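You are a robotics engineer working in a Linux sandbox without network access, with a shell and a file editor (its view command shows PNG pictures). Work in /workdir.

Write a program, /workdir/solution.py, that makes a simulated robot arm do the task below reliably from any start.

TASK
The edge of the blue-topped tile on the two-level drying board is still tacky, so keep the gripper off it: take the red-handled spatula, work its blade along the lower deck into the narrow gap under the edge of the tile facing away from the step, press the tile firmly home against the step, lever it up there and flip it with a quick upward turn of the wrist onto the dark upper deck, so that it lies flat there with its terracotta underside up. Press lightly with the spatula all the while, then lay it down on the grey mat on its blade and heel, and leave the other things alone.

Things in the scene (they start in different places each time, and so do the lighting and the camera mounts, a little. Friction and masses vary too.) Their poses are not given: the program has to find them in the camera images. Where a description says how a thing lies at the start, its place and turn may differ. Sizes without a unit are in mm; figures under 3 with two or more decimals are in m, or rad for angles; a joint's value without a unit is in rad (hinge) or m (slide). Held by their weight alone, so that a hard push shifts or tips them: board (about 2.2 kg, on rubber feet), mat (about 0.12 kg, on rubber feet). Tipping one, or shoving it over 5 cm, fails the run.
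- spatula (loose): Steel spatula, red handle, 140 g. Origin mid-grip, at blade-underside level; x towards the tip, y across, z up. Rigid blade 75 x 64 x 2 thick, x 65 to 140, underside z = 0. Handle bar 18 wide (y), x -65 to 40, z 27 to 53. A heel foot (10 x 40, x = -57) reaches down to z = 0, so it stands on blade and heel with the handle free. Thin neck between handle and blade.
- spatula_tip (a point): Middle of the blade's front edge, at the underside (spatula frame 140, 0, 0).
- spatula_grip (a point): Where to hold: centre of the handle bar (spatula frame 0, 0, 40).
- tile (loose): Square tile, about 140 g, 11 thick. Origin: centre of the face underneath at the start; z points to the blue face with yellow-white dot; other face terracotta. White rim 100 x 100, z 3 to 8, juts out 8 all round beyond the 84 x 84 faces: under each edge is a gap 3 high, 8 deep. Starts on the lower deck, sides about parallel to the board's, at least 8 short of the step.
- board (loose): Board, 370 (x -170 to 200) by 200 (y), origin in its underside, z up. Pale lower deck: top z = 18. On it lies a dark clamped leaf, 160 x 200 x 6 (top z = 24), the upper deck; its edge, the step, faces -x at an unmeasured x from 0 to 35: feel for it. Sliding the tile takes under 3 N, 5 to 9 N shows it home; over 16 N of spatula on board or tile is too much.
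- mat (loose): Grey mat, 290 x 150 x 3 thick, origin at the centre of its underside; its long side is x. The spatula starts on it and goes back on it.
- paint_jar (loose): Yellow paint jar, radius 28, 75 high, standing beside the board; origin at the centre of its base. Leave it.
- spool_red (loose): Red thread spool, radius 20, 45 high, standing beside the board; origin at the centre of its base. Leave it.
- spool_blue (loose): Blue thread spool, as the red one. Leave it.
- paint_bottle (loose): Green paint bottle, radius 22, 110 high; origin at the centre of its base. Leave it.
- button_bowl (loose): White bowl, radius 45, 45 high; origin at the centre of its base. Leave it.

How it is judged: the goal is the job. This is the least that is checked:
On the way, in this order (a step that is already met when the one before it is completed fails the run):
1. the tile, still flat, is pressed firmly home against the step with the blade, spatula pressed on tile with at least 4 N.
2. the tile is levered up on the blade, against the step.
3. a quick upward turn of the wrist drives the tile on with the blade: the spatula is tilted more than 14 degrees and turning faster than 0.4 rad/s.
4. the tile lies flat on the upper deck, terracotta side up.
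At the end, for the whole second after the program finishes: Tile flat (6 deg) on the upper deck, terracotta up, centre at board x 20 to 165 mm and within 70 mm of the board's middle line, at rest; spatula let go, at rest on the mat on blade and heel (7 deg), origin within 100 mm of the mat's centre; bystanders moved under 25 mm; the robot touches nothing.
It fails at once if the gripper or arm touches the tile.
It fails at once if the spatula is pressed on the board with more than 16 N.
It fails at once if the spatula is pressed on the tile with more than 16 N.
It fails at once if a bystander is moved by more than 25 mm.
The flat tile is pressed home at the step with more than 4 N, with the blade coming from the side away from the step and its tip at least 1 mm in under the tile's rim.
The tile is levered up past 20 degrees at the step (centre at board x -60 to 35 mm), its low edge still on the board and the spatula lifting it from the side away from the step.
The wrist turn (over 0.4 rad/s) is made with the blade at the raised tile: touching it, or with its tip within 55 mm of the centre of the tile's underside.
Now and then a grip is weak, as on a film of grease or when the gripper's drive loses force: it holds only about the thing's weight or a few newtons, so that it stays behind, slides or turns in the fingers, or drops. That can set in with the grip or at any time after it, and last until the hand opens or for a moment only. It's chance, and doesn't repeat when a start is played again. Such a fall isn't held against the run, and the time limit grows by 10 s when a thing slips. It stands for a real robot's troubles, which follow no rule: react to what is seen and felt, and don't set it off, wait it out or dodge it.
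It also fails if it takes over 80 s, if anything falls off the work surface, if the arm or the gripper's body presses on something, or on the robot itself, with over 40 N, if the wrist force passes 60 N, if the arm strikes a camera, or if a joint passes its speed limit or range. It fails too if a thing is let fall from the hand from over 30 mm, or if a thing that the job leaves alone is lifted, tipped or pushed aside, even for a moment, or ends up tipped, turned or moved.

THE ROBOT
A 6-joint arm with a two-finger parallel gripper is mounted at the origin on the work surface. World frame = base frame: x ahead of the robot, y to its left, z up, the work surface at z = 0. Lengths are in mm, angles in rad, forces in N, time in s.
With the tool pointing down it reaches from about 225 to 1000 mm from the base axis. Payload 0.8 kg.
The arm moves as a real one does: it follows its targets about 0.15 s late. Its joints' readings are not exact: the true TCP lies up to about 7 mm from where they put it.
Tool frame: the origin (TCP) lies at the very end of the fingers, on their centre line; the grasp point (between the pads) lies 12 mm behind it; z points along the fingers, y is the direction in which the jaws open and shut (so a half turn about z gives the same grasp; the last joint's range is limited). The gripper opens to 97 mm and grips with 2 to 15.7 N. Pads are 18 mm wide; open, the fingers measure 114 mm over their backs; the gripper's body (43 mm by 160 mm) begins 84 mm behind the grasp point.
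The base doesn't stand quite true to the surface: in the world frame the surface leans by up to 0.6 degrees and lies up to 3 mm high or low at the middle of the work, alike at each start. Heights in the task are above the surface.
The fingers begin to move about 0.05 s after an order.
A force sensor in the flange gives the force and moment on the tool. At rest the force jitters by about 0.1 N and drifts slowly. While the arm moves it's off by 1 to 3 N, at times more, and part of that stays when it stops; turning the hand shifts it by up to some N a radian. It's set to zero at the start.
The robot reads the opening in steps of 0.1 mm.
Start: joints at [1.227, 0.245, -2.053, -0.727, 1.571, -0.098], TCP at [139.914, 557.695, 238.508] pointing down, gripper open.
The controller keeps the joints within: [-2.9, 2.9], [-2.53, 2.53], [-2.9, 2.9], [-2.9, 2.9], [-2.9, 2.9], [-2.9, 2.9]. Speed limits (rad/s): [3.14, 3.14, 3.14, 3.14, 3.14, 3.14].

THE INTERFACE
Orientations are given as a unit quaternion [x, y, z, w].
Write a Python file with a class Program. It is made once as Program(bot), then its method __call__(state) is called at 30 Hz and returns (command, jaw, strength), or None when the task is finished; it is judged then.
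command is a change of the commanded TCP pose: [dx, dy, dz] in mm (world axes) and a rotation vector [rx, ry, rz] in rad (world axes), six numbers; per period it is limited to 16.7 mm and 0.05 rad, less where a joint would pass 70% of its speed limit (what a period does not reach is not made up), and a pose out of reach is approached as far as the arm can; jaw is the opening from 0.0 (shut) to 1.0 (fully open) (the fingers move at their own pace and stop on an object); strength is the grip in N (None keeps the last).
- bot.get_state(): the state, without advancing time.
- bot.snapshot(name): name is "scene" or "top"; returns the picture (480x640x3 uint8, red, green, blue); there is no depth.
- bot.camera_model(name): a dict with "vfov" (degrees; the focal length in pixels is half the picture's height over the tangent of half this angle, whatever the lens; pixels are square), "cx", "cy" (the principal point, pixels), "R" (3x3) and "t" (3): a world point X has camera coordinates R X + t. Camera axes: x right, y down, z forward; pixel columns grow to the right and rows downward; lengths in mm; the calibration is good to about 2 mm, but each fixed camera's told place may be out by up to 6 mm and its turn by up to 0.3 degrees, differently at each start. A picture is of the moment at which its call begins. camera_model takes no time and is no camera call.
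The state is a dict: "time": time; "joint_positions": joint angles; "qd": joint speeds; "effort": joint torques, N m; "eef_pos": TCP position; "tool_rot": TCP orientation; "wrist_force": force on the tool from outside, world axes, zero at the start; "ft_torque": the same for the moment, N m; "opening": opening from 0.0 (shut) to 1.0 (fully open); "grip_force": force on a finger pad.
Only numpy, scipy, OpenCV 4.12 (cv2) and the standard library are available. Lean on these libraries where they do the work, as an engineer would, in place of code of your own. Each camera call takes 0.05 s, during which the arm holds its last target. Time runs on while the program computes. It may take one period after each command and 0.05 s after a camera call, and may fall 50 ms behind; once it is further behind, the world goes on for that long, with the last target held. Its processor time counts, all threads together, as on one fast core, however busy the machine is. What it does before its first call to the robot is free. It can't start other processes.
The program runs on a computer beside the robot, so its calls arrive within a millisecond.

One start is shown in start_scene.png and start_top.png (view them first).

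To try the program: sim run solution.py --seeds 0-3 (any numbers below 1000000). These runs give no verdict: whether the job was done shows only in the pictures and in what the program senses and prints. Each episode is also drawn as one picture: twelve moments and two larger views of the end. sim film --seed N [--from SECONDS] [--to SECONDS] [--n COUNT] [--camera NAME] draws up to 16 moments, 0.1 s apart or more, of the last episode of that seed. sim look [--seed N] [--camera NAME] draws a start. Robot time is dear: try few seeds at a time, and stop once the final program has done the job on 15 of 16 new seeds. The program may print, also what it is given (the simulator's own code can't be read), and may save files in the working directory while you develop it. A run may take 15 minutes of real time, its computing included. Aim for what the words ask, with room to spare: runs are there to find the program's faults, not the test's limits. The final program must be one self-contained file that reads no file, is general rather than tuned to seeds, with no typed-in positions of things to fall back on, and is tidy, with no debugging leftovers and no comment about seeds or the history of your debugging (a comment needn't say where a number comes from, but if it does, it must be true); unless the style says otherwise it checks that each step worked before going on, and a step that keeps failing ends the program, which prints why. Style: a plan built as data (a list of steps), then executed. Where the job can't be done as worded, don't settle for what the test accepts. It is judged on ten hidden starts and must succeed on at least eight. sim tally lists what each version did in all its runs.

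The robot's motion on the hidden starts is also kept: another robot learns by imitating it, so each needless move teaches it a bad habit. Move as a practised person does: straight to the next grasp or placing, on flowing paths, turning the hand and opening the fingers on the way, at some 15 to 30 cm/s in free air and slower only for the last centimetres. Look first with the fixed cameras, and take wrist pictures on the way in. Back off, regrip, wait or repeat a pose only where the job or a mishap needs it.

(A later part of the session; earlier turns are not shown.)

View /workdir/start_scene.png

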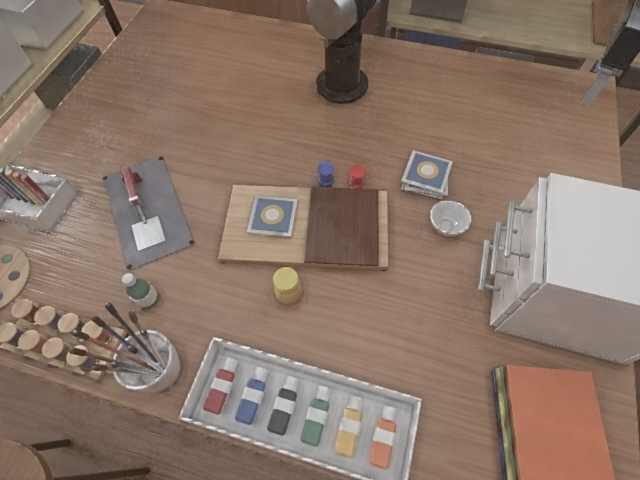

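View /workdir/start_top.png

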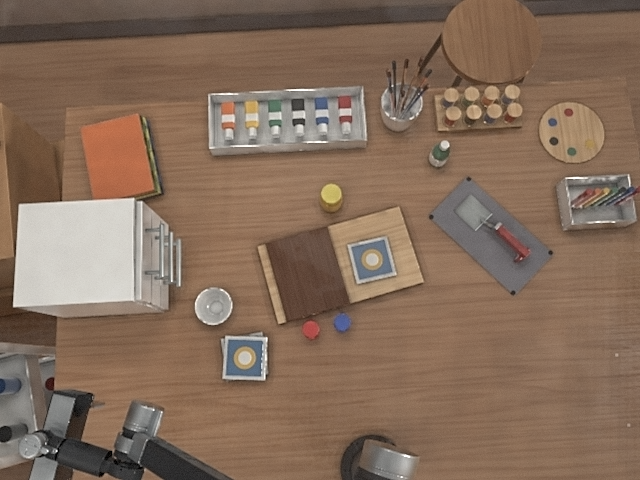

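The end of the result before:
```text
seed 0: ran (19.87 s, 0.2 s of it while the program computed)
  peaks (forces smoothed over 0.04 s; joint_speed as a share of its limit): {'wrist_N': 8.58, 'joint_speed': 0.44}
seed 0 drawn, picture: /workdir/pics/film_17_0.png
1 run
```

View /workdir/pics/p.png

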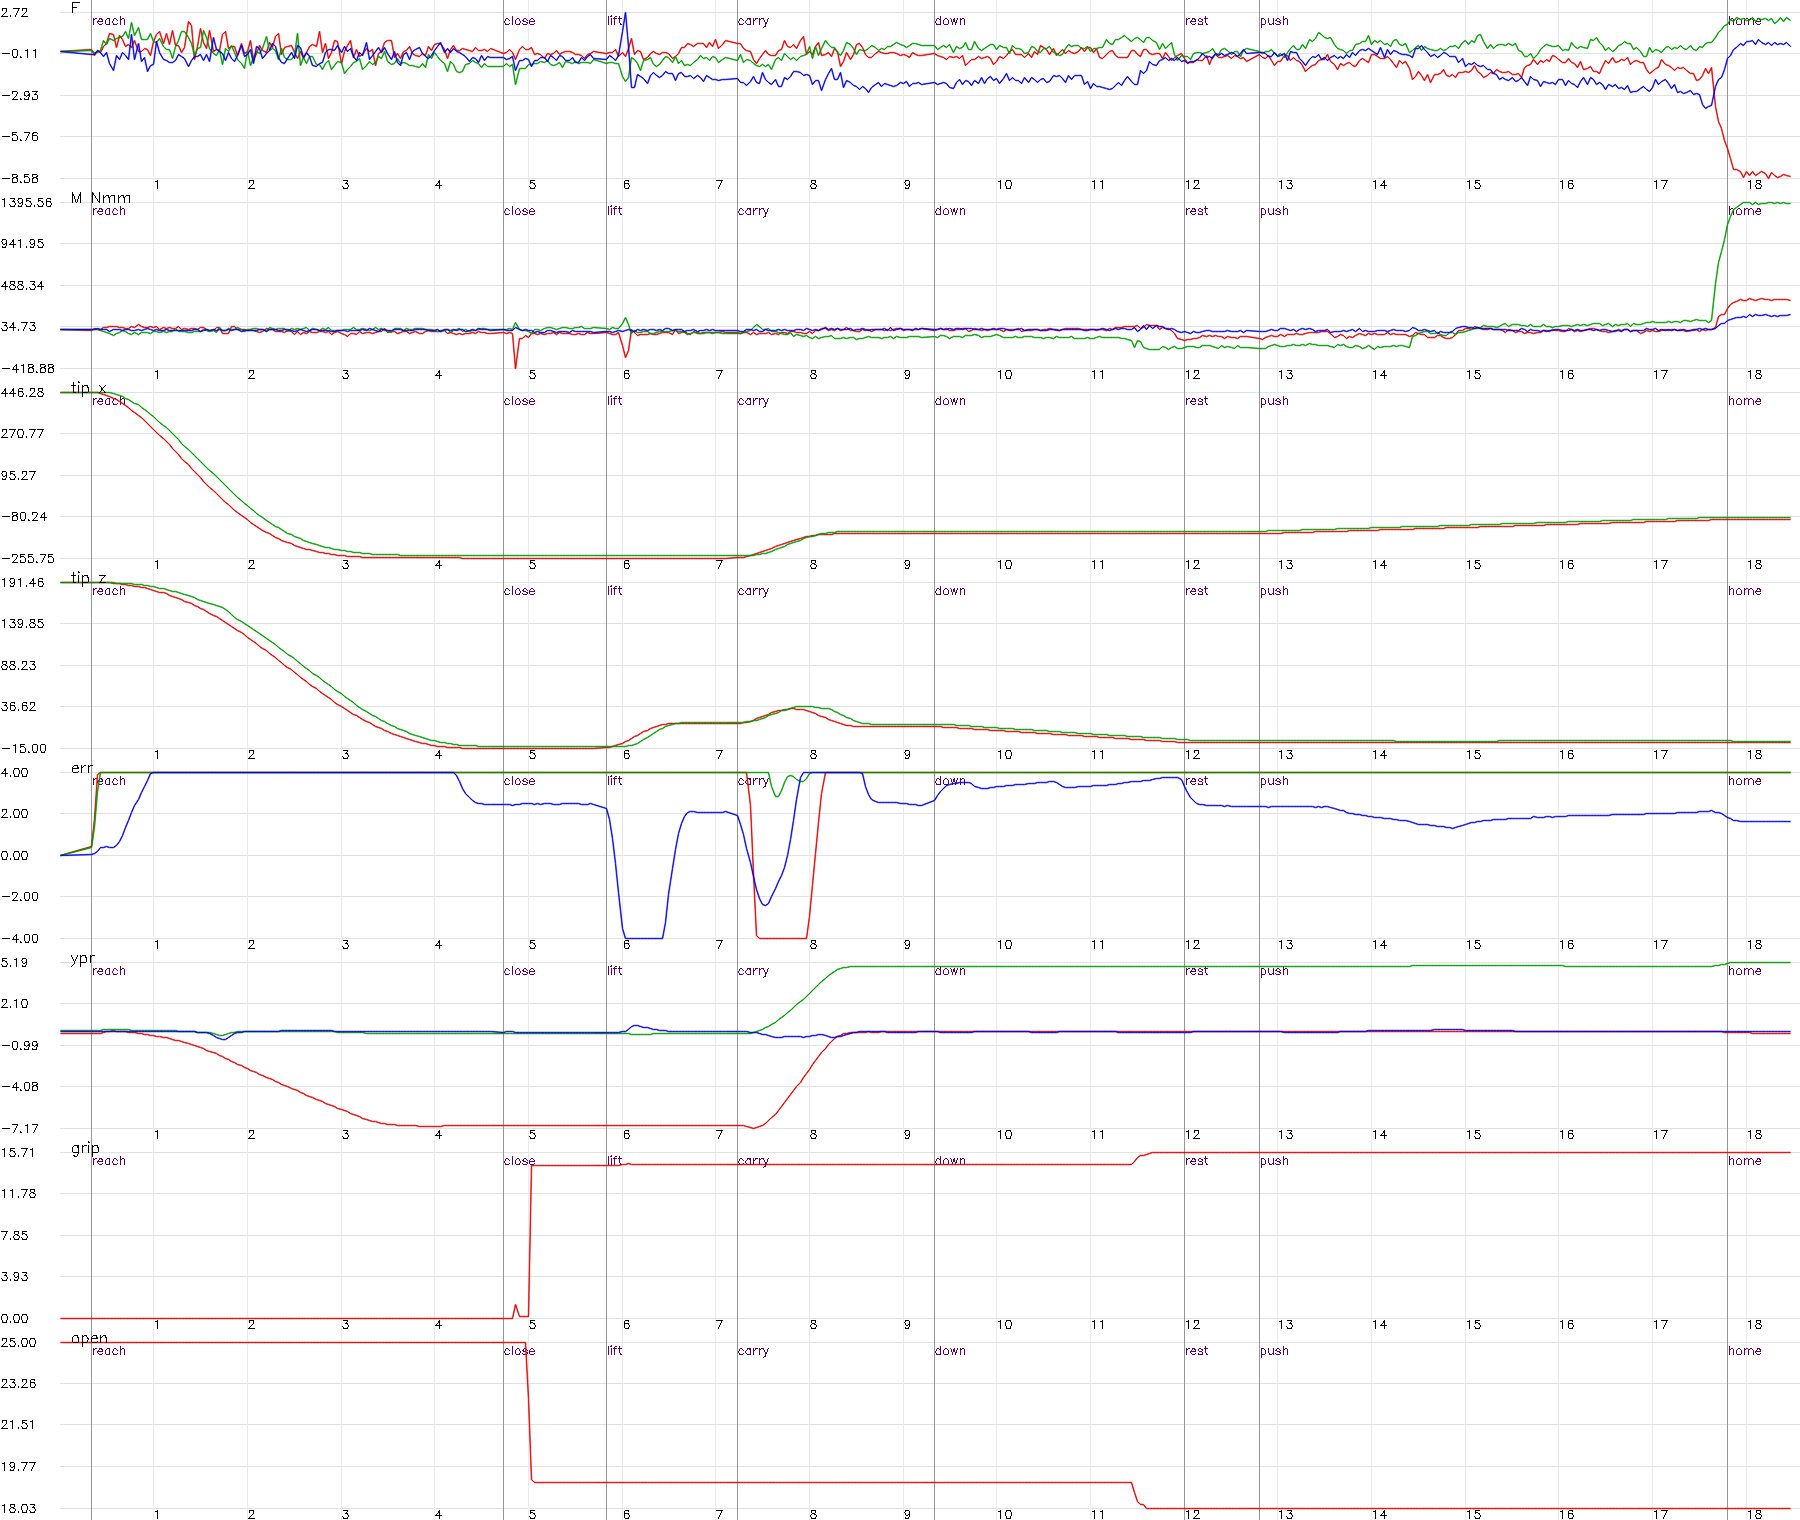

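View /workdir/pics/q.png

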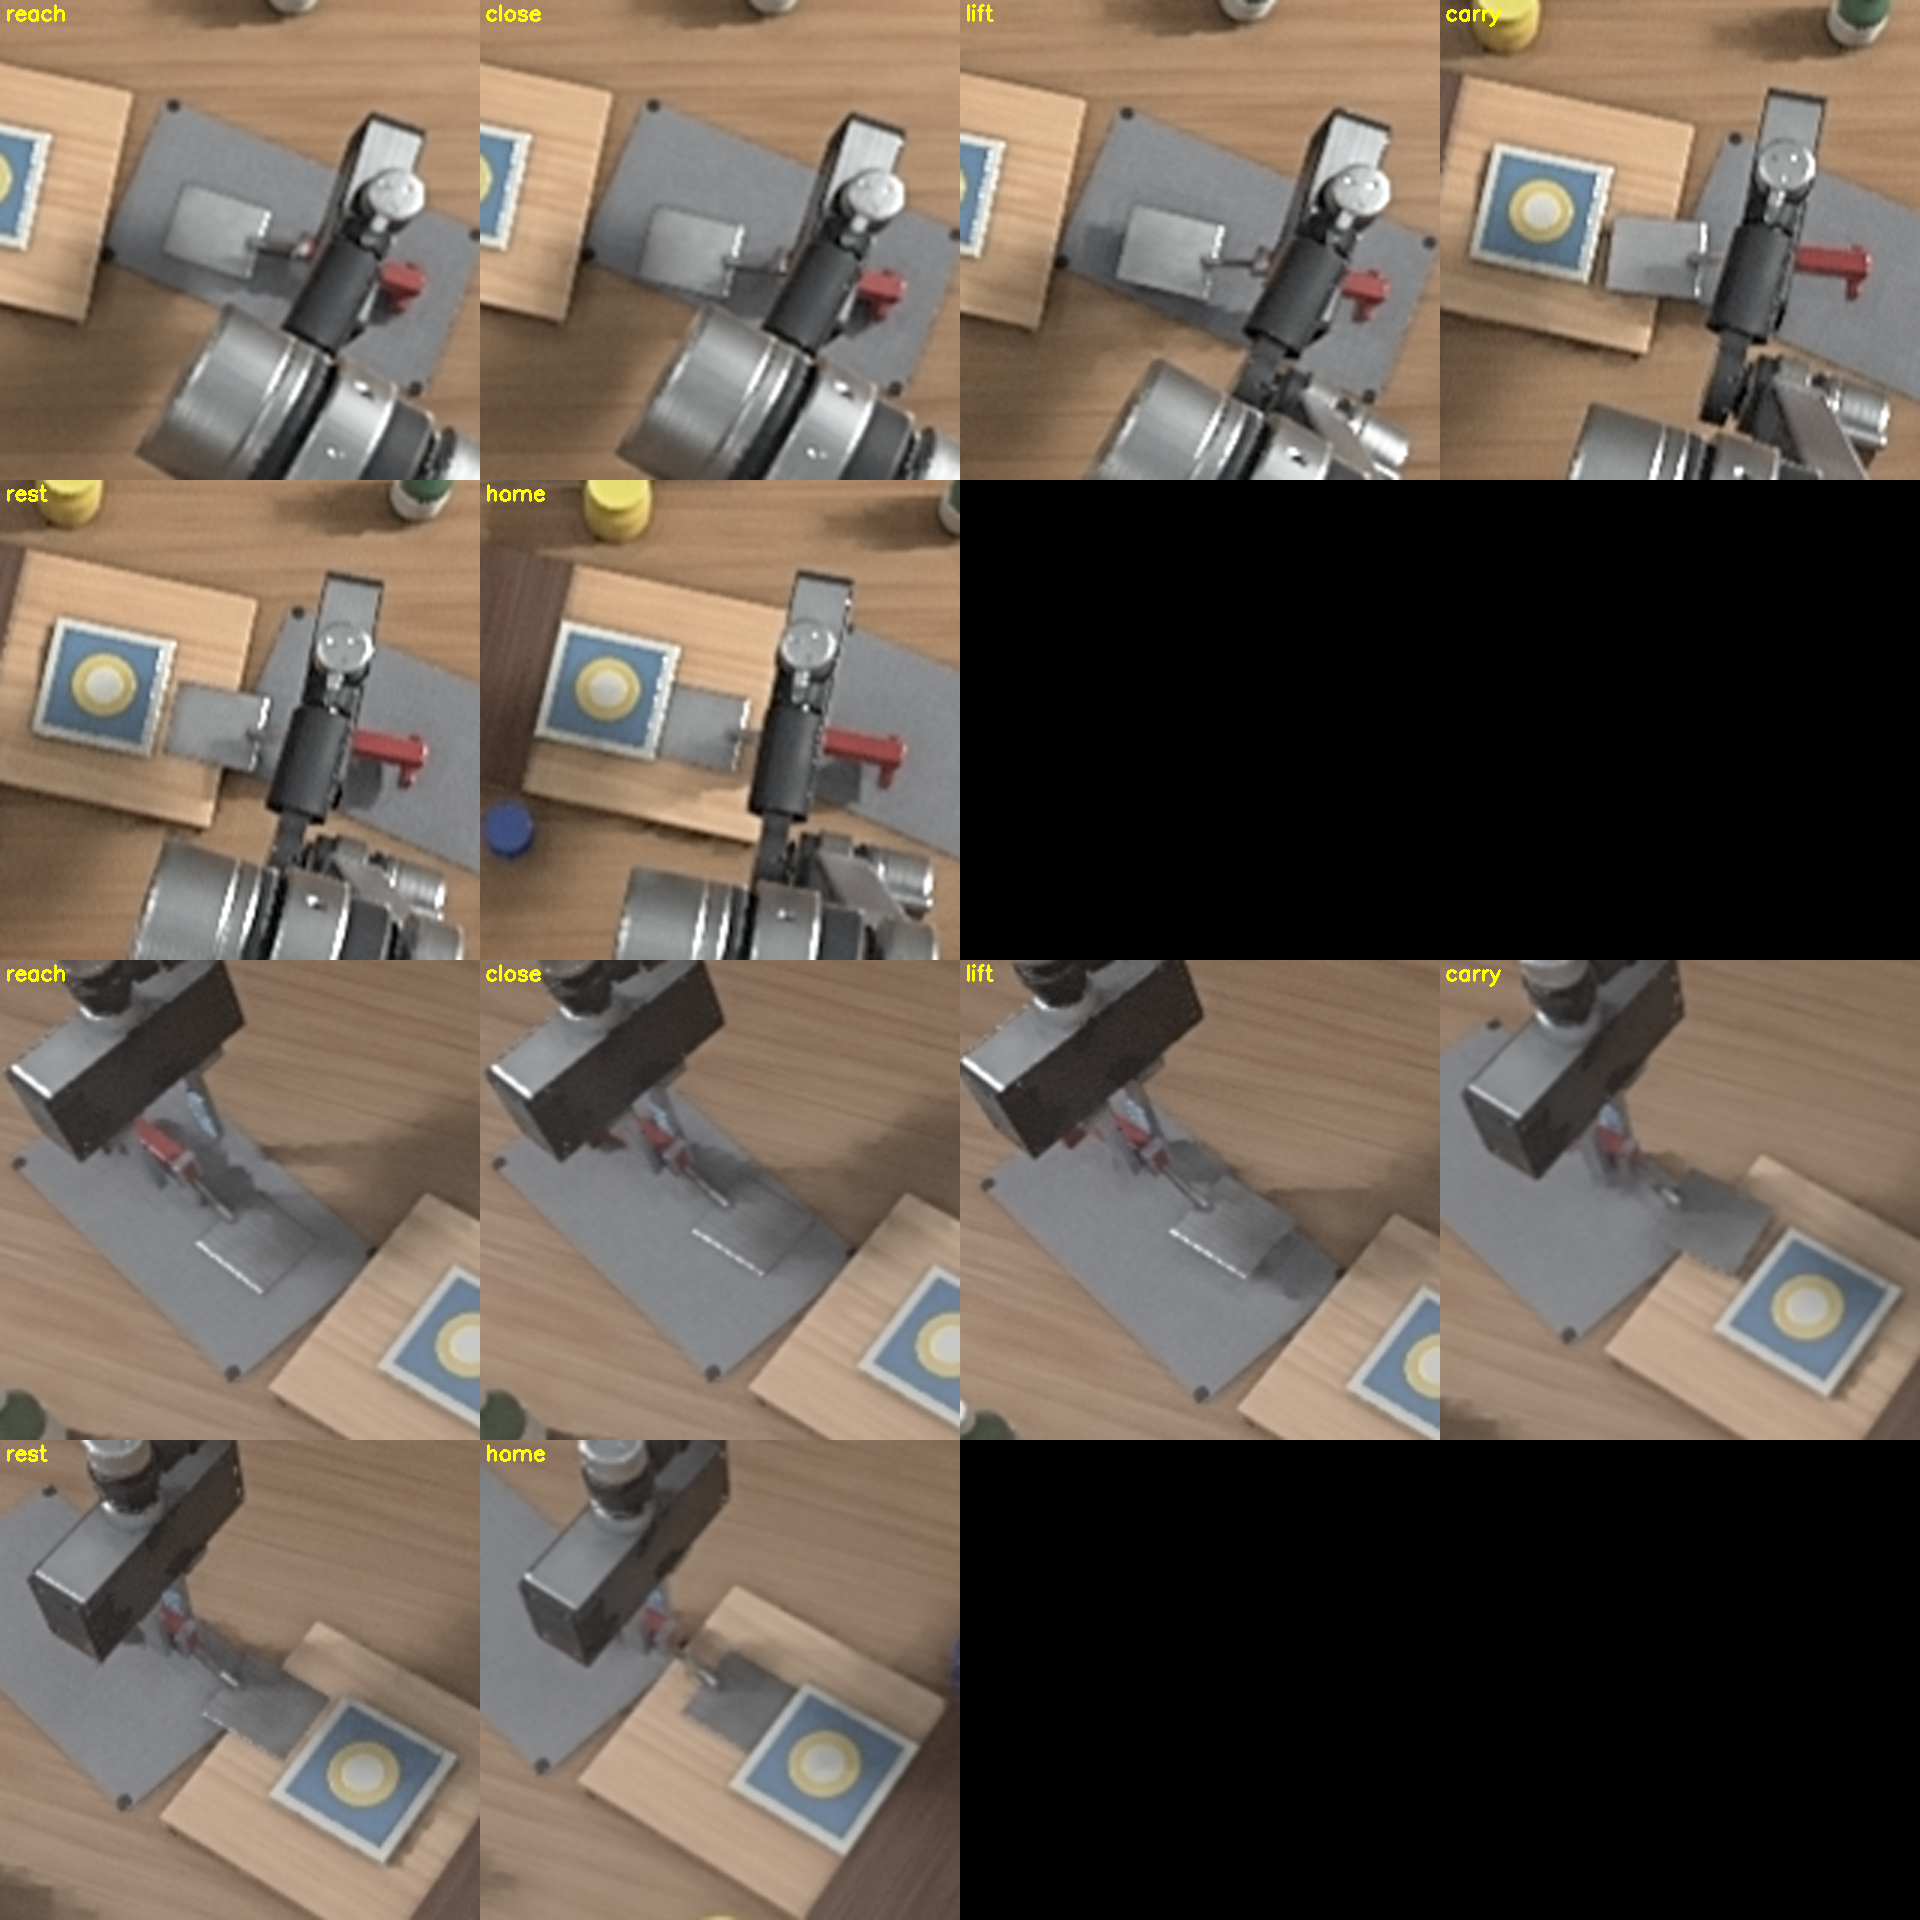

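```bash
cd /workdir; cp data/log.pkl data/e1.pkl; python3 - <<'E'
import pickle,numpy as np
np.set_printoptions(precision=2,suppress=True,linewidth=200)
log,pics,info=pickle.load(open('data/e1.pkl','rb'))
for i,l in enumerate(log):
    if i<12 or (i<140 and i%3==0) or i%20==0: print(i,round(l['time'],3),l['tag'],l['cmd'][:3,3],l['eef_pos']-l['cmd'][:3,3],l['eef_pos']-log[max(0,i-4)]['cmd'][:3,3],l['joint_positions'],l['qd'])
E
```

View /workdir/pics/film_17_0.png

```text
0 0.0  [139.75 557.22 237.74] [0. 0. 0.] [0. 0. 0.] [ 1.23  0.25 -2.05 -0.73  1.57 -0.1 ] [ 0. -0. -0. -0. -0. -0.]
1 0.333 reach [139.98 556.71 237.71] [-0.23  0.5   0.01] [-0.01 -0.01 -0.01] [ 1.23  0.25 -2.05 -0.73  1.57 -0.1 ] [ 0.  0. -0.  0.  0. -0.]
2 0.367 reach [140.65 555.21 237.65] [-0.91  2.    0.08] [-0.01 -0.01 -0.01] [ 1.23  0.25 -2.05 -0.73  1.57 -0.1 ] [-0.    0.   -0.    0.   -0.01  0.  ]
3 0.4 reach [141.76 552.73 237.53] [-2.01  4.48  0.19] [-0.   -0.01 -0.01] [ 1.23  0.25 -2.05 -0.73  1.57 -0.1 ] [-0.  0.  0.  0. -0. -0.]
4 0.433 reach [143.29 549.3  237.38] [-3.54  7.92  0.35] [-0.   -0.   -0.01] [ 1.23  0.25 -2.05 -0.73  1.57 -0.1 ] [-0.    0.    0.    0.    0.   -0.01]
5 0.467 reach [145.25 544.93 237.17] [-5.28 11.95  0.41] [-0.01  0.17 -0.13] [ 1.23  0.25 -2.05 -0.73  1.57 -0.1 ] [-0.03 -0.02 -0.05 -0.02  0.   -0.07]
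6 0.5 reach [147.6  539.66 236.93] [-6.99 16.01  0.43] [-0.04  0.47 -0.29] [ 1.22  0.24 -2.06 -0.73  1.57 -0.1 ] [-0.07 -0.07 -0.12 -0.06 -0.   -0.1 ]
7 0.533 reach [150.35 533.52 236.63] [-8.69 19.84  0.4 ] [-0.1   0.64 -0.49] [ 1.22  0.24 -2.06 -0.73  1.57 -0.11] [-0.12 -0.11 -0.18 -0.07  0.   -0.12]
8 0.567 reach [153.47 526.54 236.3 ] [-10.35  23.41   0.42] [-0.17  0.65 -0.66] [ 1.22  0.24 -2.07 -0.73  1.57 -0.11] [-0.16 -0.16 -0.25 -0.08 -0.   -0.16]
9 0.6 reach [156.96 518.74 235.91] [-11.93  26.79   0.53] [-0.22  0.6  -0.73] [ 1.21  0.23 -2.08 -0.74  1.57 -0.12] [-0.2  -0.21 -0.31 -0.1   0.   -0.19]
10 0.633 reach [160.79 510.17 235.48] [-13.45  30.06   0.74] [-0.26  0.56 -0.7 ] [ 1.2   0.22 -2.09 -0.74  1.57 -0.12] [-0.24 -0.24 -0.35 -0.11  0.   -0.22]
11 0.667 reach [164.96 500.85 235.01] [-14.89  33.34   1.04] [-0.28  0.66 -0.59] [ 1.19  0.21 -2.1  -0.74  1.57 -0.13] [-0.28 -0.27 -0.39 -0.11  0.   -0.26]
12 0.7 reach [169.44 490.82 234.48] [-16.27  36.63   1.38] [-0.3   0.91 -0.43] [ 1.19  0.2  -2.11 -0.75  1.57 -0.14] [-0.31 -0.3  -0.42 -0.13 -0.   -0.3 ]
15 0.8 reach [184.63 456.86 232.61] [-20.    46.05   2.39] [-0.33  2.05 -0.01] [ 1.15  0.17 -2.16 -0.76  1.57 -0.18] [-0.44 -0.38 -0.53 -0.15 -0.   -0.43]
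18 0.9 reach [202.06 417.87 230.26] [-23.08  54.11   3.3 ] [-0.32  3.19  0.27] [ 1.1   0.13 -2.22 -0.78  1.57 -0.23] [-0.59 -0.45 -0.61 -0.16  0.   -0.57]
20 0.967 reach [214.7  389.6  228.42] [-24.75  58.65   3.92] [-0.27  3.89  0.46] [ 1.05  0.1  -2.26 -0.79  1.57 -0.27] [-0.69 -0.48 -0.63 -0.15 -0.   -0.67]
21 1.0 reach [221.27 374.91 227.41] [-25.46  60.66   4.24] [-0.22  4.21  0.56] [ 1.03  0.08 -2.28 -0.79  1.57 -0.29] [-0.74 -0.49 -0.63 -0.15 -0.   -0.73]
24 1.1 reach [241.78 329.03 224.04] [-27.15  65.68   5.23] [-0.06  5.1   0.85] [ 0.95  0.03 -2.35 -0.8   1.57 -0.37] [-0.91 -0.51 -0.63 -0.13 -0.   -0.9 ]
27 1.2 reach [263.14 281.25 220.11] [-28.47  69.65   6.26] [-0.15  6.33  1.15] [ 0.85 -0.02 -2.41 -0.82  1.57 -0.47] [-1.07 -0.47 -0.57 -0.11  0.   -1.05]
30 1.3 reach [284.91 232.57 215.62] [-29.83  73.39   7.35] [-0.87  8.63  1.49] [ 0.73 -0.06 -2.46 -0.83  1.57 -0.58] [-1.2  -0.39 -0.48 -0.1  -0.   -1.17]
33 1.4 reach [306.69 183.87 210.56] [-31.13  76.91   8.53] [-2.08 11.95  1.9 ] [ 0.61 -0.09 -2.5  -0.84  1.57 -0.7 ] [-1.3  -0.27 -0.38 -0.12 -0.   -1.27]
36 1.5 reach [328.1  135.99 204.92] [-32.11  79.65   9.75] [-3.47 15.59  2.36] [ 0.47 -0.11 -2.53 -0.85  1.57 -0.83] [-1.36 -0.11 -0.27 -0.16  0.   -1.33]
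39 1.6 reach [348.82  89.65 198.72] [-32.5   80.91  11.28] [-4.7  18.74  3.15] [ 0.34 -0.12 -2.56 -0.87  1.57 -0.96] [-1.39 -0.01 -0.15 -0.22  0.   -1.35]
40 1.633 reach [355.52  74.65 196.54] [-32.34  80.93  12.58] [-4.91 19.59  4.2 ] [ 0.29 -0.12 -2.56 -0.88  1.57 -1.01] [-1.38  0.05 -0.11 -0.25 -0.   -1.34]
42 1.7 reach [368.58  45.46 191.99] [-31.6   80.24  14.81] [-5.03 20.82  5.95] [ 0.2  -0.11 -2.57 -0.9   1.57 -1.1 ] [-1.35  0.21 -0.03 -0.29 -0.   -1.3 ]
45 1.8 reach [387.15   3.92 184.77] [-31.82  77.4   15.21] [-6.79 21.41  5.69] [ 0.07 -0.08 -2.57 -0.93  1.57 -1.22] [-1.24  0.4   0.   -0.32 -0.   -1.19]
48 1.9 reach [404.36 -34.57 177.09] [-33.94  73.75  13.48] [-10.68  21.74   3.34] [-0.05 -0.03 -2.56 -0.96  1.57 -1.33] [-1.09  0.51  0.16 -0.32  0.   -1.03]
51 2.0 reach [420.09 -69.74 169.01] [-32.24  69.53  14.25] [-10.94  21.88   3.57] [-0.15  0.02 -2.54 -0.99  1.57 -1.43] [-0.92  0.56  0.26 -0.3   0.   -0.86]
54 2.1 reach [ 434.26 -101.43  160.6 ] [-30.12  64.7   15.07] [-10.88  21.67   3.93] [-0.23  0.08 -2.51 -1.02  1.57 -1.5 ] [-0.76  0.57  0.31 -0.26 -0.   -0.71]
57 2.2 reach [ 446.83 -129.56  151.94] [-28.02  59.6   15.64] [-10.9   21.3    4.14] [-0.3   0.14 -2.48 -1.04  1.57 -1.57] [-0.62  0.55  0.34 -0.22  0.   -0.57]
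60 2.3 reach [ 457.83 -154.16  143.09] [-25.87  54.4   16.08] [-10.86  20.82   4.32] [-0.35  0.19 -2.44 -1.06  1.57 -1.62] [-0.5   0.52  0.34 -0.19  0.   -0.45]
63 2.4 reach [ 467.3  -175.34  134.15] [-23.71  49.28  16.38] [-10.75  20.29   4.48] [-0.4   0.24 -2.41 -1.08  1.57 -1.66] [-0.4   0.49  0.33 -0.16 -0.   -0.35]
66 2.5 reach [ 475.32 -193.27  125.19] [-21.6   44.34  16.56] [-10.6   19.73   4.62] [-0.44  0.29 -2.38 -1.09  1.57 -1.69] [-0.32  0.44  0.3  -0.14 -0.   -0.27]
69 2.6 reach [ 481.98 -208.17  116.3 ] [-19.61  39.71  16.6 ] [-10.43  19.18   4.73] [-0.46  0.33 -2.35 -1.11  1.57 -1.71] [-0.25  0.4   0.26 -0.13  0.   -0.2 ]
72 2.7 reach [ 487.42 -220.33  107.57] [-17.75  35.45  16.52] [-10.24  18.64   4.84] [-0.49  0.37 -2.32 -1.12  1.57 -1.73] [-0.2   0.36  0.23 -0.13 -0.   -0.15]
75 2.8 reach [ 491.76 -230.04   99.07] [-16.07  31.6   16.32] [-10.04  18.13   4.92] [-0.5   0.4  -2.3  -1.13  1.57 -1.74] [-0.16  0.32  0.19 -0.14  0.   -0.11]
78 2.9 reach [ 495.14 -237.6    90.87] [-14.56  28.22  15.99] [-9.84 17.67  4.98] [-0.52  0.43 -2.29 -1.15  1.57 -1.75] [-0.12  0.3   0.16 -0.14 -0.   -0.07]
80 2.967 reach [ 496.94 -241.62   85.6 ] [-13.14  26.    15.67] [-9.19 17.16  4.97] [-0.53  0.45 -2.27 -1.16  1.57 -1.75] [-0.1   0.3   0.16 -0.14  0.01 -0.06]
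81 3.0 reach [ 497.71 -243.35   83.04] [-12.3   24.82  15.39] [-8.7  16.76  4.86] [-0.53  0.46 -2.27 -1.16  1.57 -1.76] [-0.09  0.29  0.15 -0.15  0.01 -0.05]
84 3.1 reach [ 499.61 -247.59   75.64] [-10.1   21.6   14.19] [-7.43 15.62  4.23] [-0.54  0.49 -2.26 -1.18  1.57 -1.76] [-0.07  0.27  0.12 -0.15  0.   -0.02]
87 3.2 reach [ 500.96 -250.62   68.72] [-8.68 19.16 12.84] [-6.76 14.88  3.51] [-0.54  0.52 -2.25 -1.19  1.57 -1.76] [-0.05  0.23  0.08 -0.15  0.   -0.  ]
90 3.3 reach [ 501.89 -252.69   62.32] [-7.7  17.34 11.72] [-6.38 14.38  3.07] [-0.55  0.54 -2.24 -1.2   1.57 -1.76] [-0.04  0.2   0.05 -0.15  0.    0.  ]
93 3.4 reach [ 502.49 -254.04   56.47] [-6.97 15.97 10.78] [-6.1  14.02  2.86] [-0.55  0.56 -2.23 -1.22  1.57 -1.76] [-0.03  0.17  0.04 -0.14  0.    0.  ]
96 3.5 reach [ 502.87 -254.87   51.2 ] [-6.46 15.    9.9 ] [-5.92 13.78  2.74] [-0.55  0.57 -2.23 -1.23  1.57 -1.76] [-0.01  0.15  0.02 -0.13  0.   -0.  ]
99 3.6 reach [ 503.08 -255.35   46.53] [-6.1  14.32  9.06] [-5.79 13.61  2.69] [-0.55  0.59 -2.23 -1.24  1.57 -1.76] [-0.01  0.13  0.01 -0.13  0.    0.  ]
100 3.633 reach [ 503.13 -255.46   45.11] [-6.01 14.14  8.77] [-5.75 13.56  2.67] [-0.56  0.59 -2.23 -1.25  1.57 -1.76] [-0.01  0.13  0.01 -0.11  0.    0.  ]
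102 3.7 reach [ 503.19 -255.61   42.46] [-5.86 13.86  8.2 ] [-5.69 13.48  2.64] [-0.56  0.6  -2.23 -1.26  1.57 -1.76] [-0.01  0.12  0.   -0.11 -0.   -0.  ]
105 3.8 reach [ 503.25 -255.72   39.  ] [-5.72 13.58  7.35] [-5.63 13.4   2.6 ] [-0.56  0.61 -2.23 -1.27  1.57 -1.76] [-0.   0.1  0.  -0.1  0.  -0. ]
108 3.9 reach [ 503.27 -255.77   36.15] [-5.63 13.41  6.48] [-5.6  13.34  2.55] [-0.56  0.62 -2.23 -1.28  1.57 -1.76] [ 0.    0.09  0.   -0.08 -0.    0.  ]
111 4.0 reach [ 503.27 -255.78   33.92] [-5.58 13.32  5.62] [-5.57 13.29  2.51] [-0.56  0.63 -2.23 -1.28  1.57 -1.76] [ 0.    0.07  0.   -0.07 -0.    0.  ]
114 4.1 reach [ 503.27 -255.79   32.31] [-5.57 13.27  4.74] [-5.57 13.27  2.45] [-0.56  0.63 -2.23 -1.29  1.57 -1.76] [-0.    0.05  0.   -0.06 -0.   -0.  ]
117 4.2 reach [ 503.27 -255.79   31.33] [-5.56 13.25  3.85] [-5.56 13.25  2.41] [-0.56  0.64 -2.23 -1.29  1.57 -1.76] [-0.    0.04 -0.   -0.04  0.    0.  ]
120 4.3 reach [ 503.27 -255.79   31.  ] [-5.55 13.24  2.95] [-5.55 13.24  2.36] [-0.56  0.64 -2.23 -1.3   1.57 -1.76] [ 0.    0.02  0.   -0.02 -0.    0.  ]
123 4.4 reach [ 503.27 -255.79   31.  ] [-5.54 13.23  2.34] [-5.54 13.23  2.3 ] [-0.56  0.64 -2.23 -1.3   1.57 -1.76] [-0.    0.01 -0.   -0.01  0.   -0.  ]
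126 4.5 reach [ 503.27 -255.79   31.  ] [-5.51 13.22  2.19] [-5.51 13.22  2.19] [-0.56  0.64 -2.23 -1.3   1.57 -1.76] [ 0.  0. -0. -0.  0. -0.]
129 4.6 reach [ 503.27 -255.79   31.  ] [-5.49 13.21  2.17] [-5.49 13.21  2.17] [-0.56  0.64 -2.23 -1.3   1.57 -1.76] [-0.  0. -0.  0. -0. -0.]
132 4.8 close [ 503.27 -255.79   31.  ] [-5.49 13.2   2.14] [-5.49 13.2   2.14] [-0.56  0.64 -2.23 -1.3   1.57 -1.76] [-0.  0. -0. -0.  0.  0.]
135 4.9 close [ 503.27 -255.79   31.  ] [-5.4  13.18  2.16] [-5.4  13.18  2.16] [-0.56  0.64 -2.23 -1.3   1.57 -1.76] [-0.    0.    0.   -0.    0.01 -0.  ]
138 5.0 close [ 503.27 -255.79   31.  ] [-5.38 13.16  2.19] [-5.38 13.16  2.19] [-0.56  0.64 -2.23 -1.3   1.57 -1.76] [-0.    0.    0.    0.   -0.01 -0.  ]
140 5.067 close [ 503.27 -255.79   31.  ] [-5.39 13.18  2.17] [-5.39 13.18  2.17] [-0.56  0.64 -2.23 -1.3   1.57 -1.76] [ 0.  0.  0. -0.  0.  0.]
160 5.833 lift [ 503.27 -255.79   31.2 ] [-5.39 13.17  1.97] [-5.39 13.17  2.17] [-0.56  0.64 -2.23 -1.3   1.57 -1.76] [-0.  0.  0.  0.  0.  0.]
180 6.5 lift [ 503.27 -255.79   61.  ] [-6.13 13.65 -2.25] [-6.13 13.65  0.6 ] [-0.56  0.58 -2.23 -1.23  1.57 -1.76] [ 0.  -0.1  0.   0.1 -0.   0. ]
200 7.267 carry [ 503.74 -254.27   61.71] [-6.08 11.81  1.07] [-5.62 13.33  1.77] [-0.56  0.57 -2.23 -1.22  1.57 -1.76] [ 0.   -0.   -0.    0.01  0.    0.  ]
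220 7.933 carry [ 528.68 -172.09   86.55] [-8.18 -4.47  2.28] [-3.7  10.27  3.11] [-0.41  0.51 -2.23 -1.18  1.53 -1.68] [ 0.29 -0.05 -0.01  0.04 -0.12  0.12]
240 8.6 carry [ 533.65 -155.73   69.66] [-5.78 12.97  3.03] [-5.78 12.97  2.88] [-0.33  0.54 -2.24 -1.22  1.49 -1.66] [-0.    0.04 -0.   -0.03 -0.    0.  ]
260 9.367 down [ 533.65 -155.73   69.16] [-5.48 13.19  2.59] [-5.48 13.19  2.09] [-0.33  0.55 -2.24 -1.23  1.49 -1.66] [ 0.01  0.    0.   -0.01  0.    0.  ]
280 10.033 down [ 533.65 -155.73   64.16] [-5.69 13.26  3.04] [-5.69 13.26  2.04] [-0.33  0.56 -2.24 -1.24  1.49 -1.66] [ 0.    0.02 -0.   -0.02 -0.   -0.  ]
300 10.7 down [ 533.65 -155.73   59.16] [-5.74 13.3   3.02] [-5.74 13.3   2.02] [-0.33  0.57 -2.24 -1.25  1.49 -1.66] [ 0.    0.02 -0.01 -0.02  0.   -0.  ]
320 11.367 down [ 533.65 -155.73   54.16] [-5.41 13.18  3.22] [-5.41 13.18  2.22] [-0.33  0.58 -2.24 -1.26  1.49 -1.66] [-0.    0.02 -0.   -0.02 -0.    0.  ]
340 12.033 rest [ 533.65 -155.73   49.66] [-5.49 13.23  2.75] [-5.49 13.23  2.25] [-0.33  0.59 -2.25 -1.28  1.49 -1.66] [ 0.    0.02 -0.01 -0.01  0.    0.  ]
360 12.8 push [ 533.75 -155.34   49.66] [-5.69 12.89  2.05] [-5.59 13.28  2.05] [-0.33  0.6  -2.25 -1.28  1.49 -1.66] [ 0. -0. -0.  0. -0. -0.]
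380 13.467 push [ 535.68 -147.58   49.66] [-5.93 11.64  2.03] [-5.54 13.19  2.03] [-0.32  0.6  -2.25 -1.28  1.49 -1.65] [ 0.02 -0.    0.   -0.    0.    0.02]
400 14.133 push [ 537.61 -139.81   49.66] [-6.68 11.79  1.49] [-6.29 13.34  1.49] [-0.31  0.6  -2.25 -1.27  1.49 -1.63] [ 0.02 -0.   -0.    0.   -0.    0.03]
420 14.8 push [ 539.55 -132.05   49.66] [-7.34 11.73  1.15] [-6.96 13.28  1.15] [-0.29  0.6  -2.25 -1.27  1.48 -1.62] [ 0.02 -0.    0.   -0.   -0.    0.02]
440 15.467 push [ 541.48 -124.29   49.66] [-6.28 11.51  1.57] [-5.89 13.07  1.57] [-0.28  0.6  -2.24 -1.27  1.48 -1.6 ] [0.02 0.   0.01 0.   0.   0.02]
460 16.133 push [ 543.41 -116.52   49.66] [-6.14 11.65  1.61] [-5.75 13.21  1.61] [-0.26  0.6  -2.24 -1.27  1.49 -1.59] [ 0.02 -0.    0.   -0.   -0.    0.02]
480 16.8 push [ 545.35 -108.76   49.66] [-6.1  11.64  1.68] [-5.72 13.19  1.68] [-0.25  0.6  -2.24 -1.26  1.49 -1.58] [ 0.02 -0.    0.    0.01  0.    0.02]
500 17.467 push [ 547.28 -101.     49.66] [-6.07 11.61  1.79] [-5.68 13.17  1.79] [-0.23  0.6  -2.24 -1.26  1.49 -1.56] [ 0.02 -0.    0.    0.   -0.    0.02]
520 18.133 home [548.15 -97.5   49.66] [-6.16 10.35  2.06] [-6.16 10.35  2.06] [-0.23  0.6  -2.23 -1.26  1.48 -1.55] [ 0.  0. -0.  0. -0. -0.]
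```

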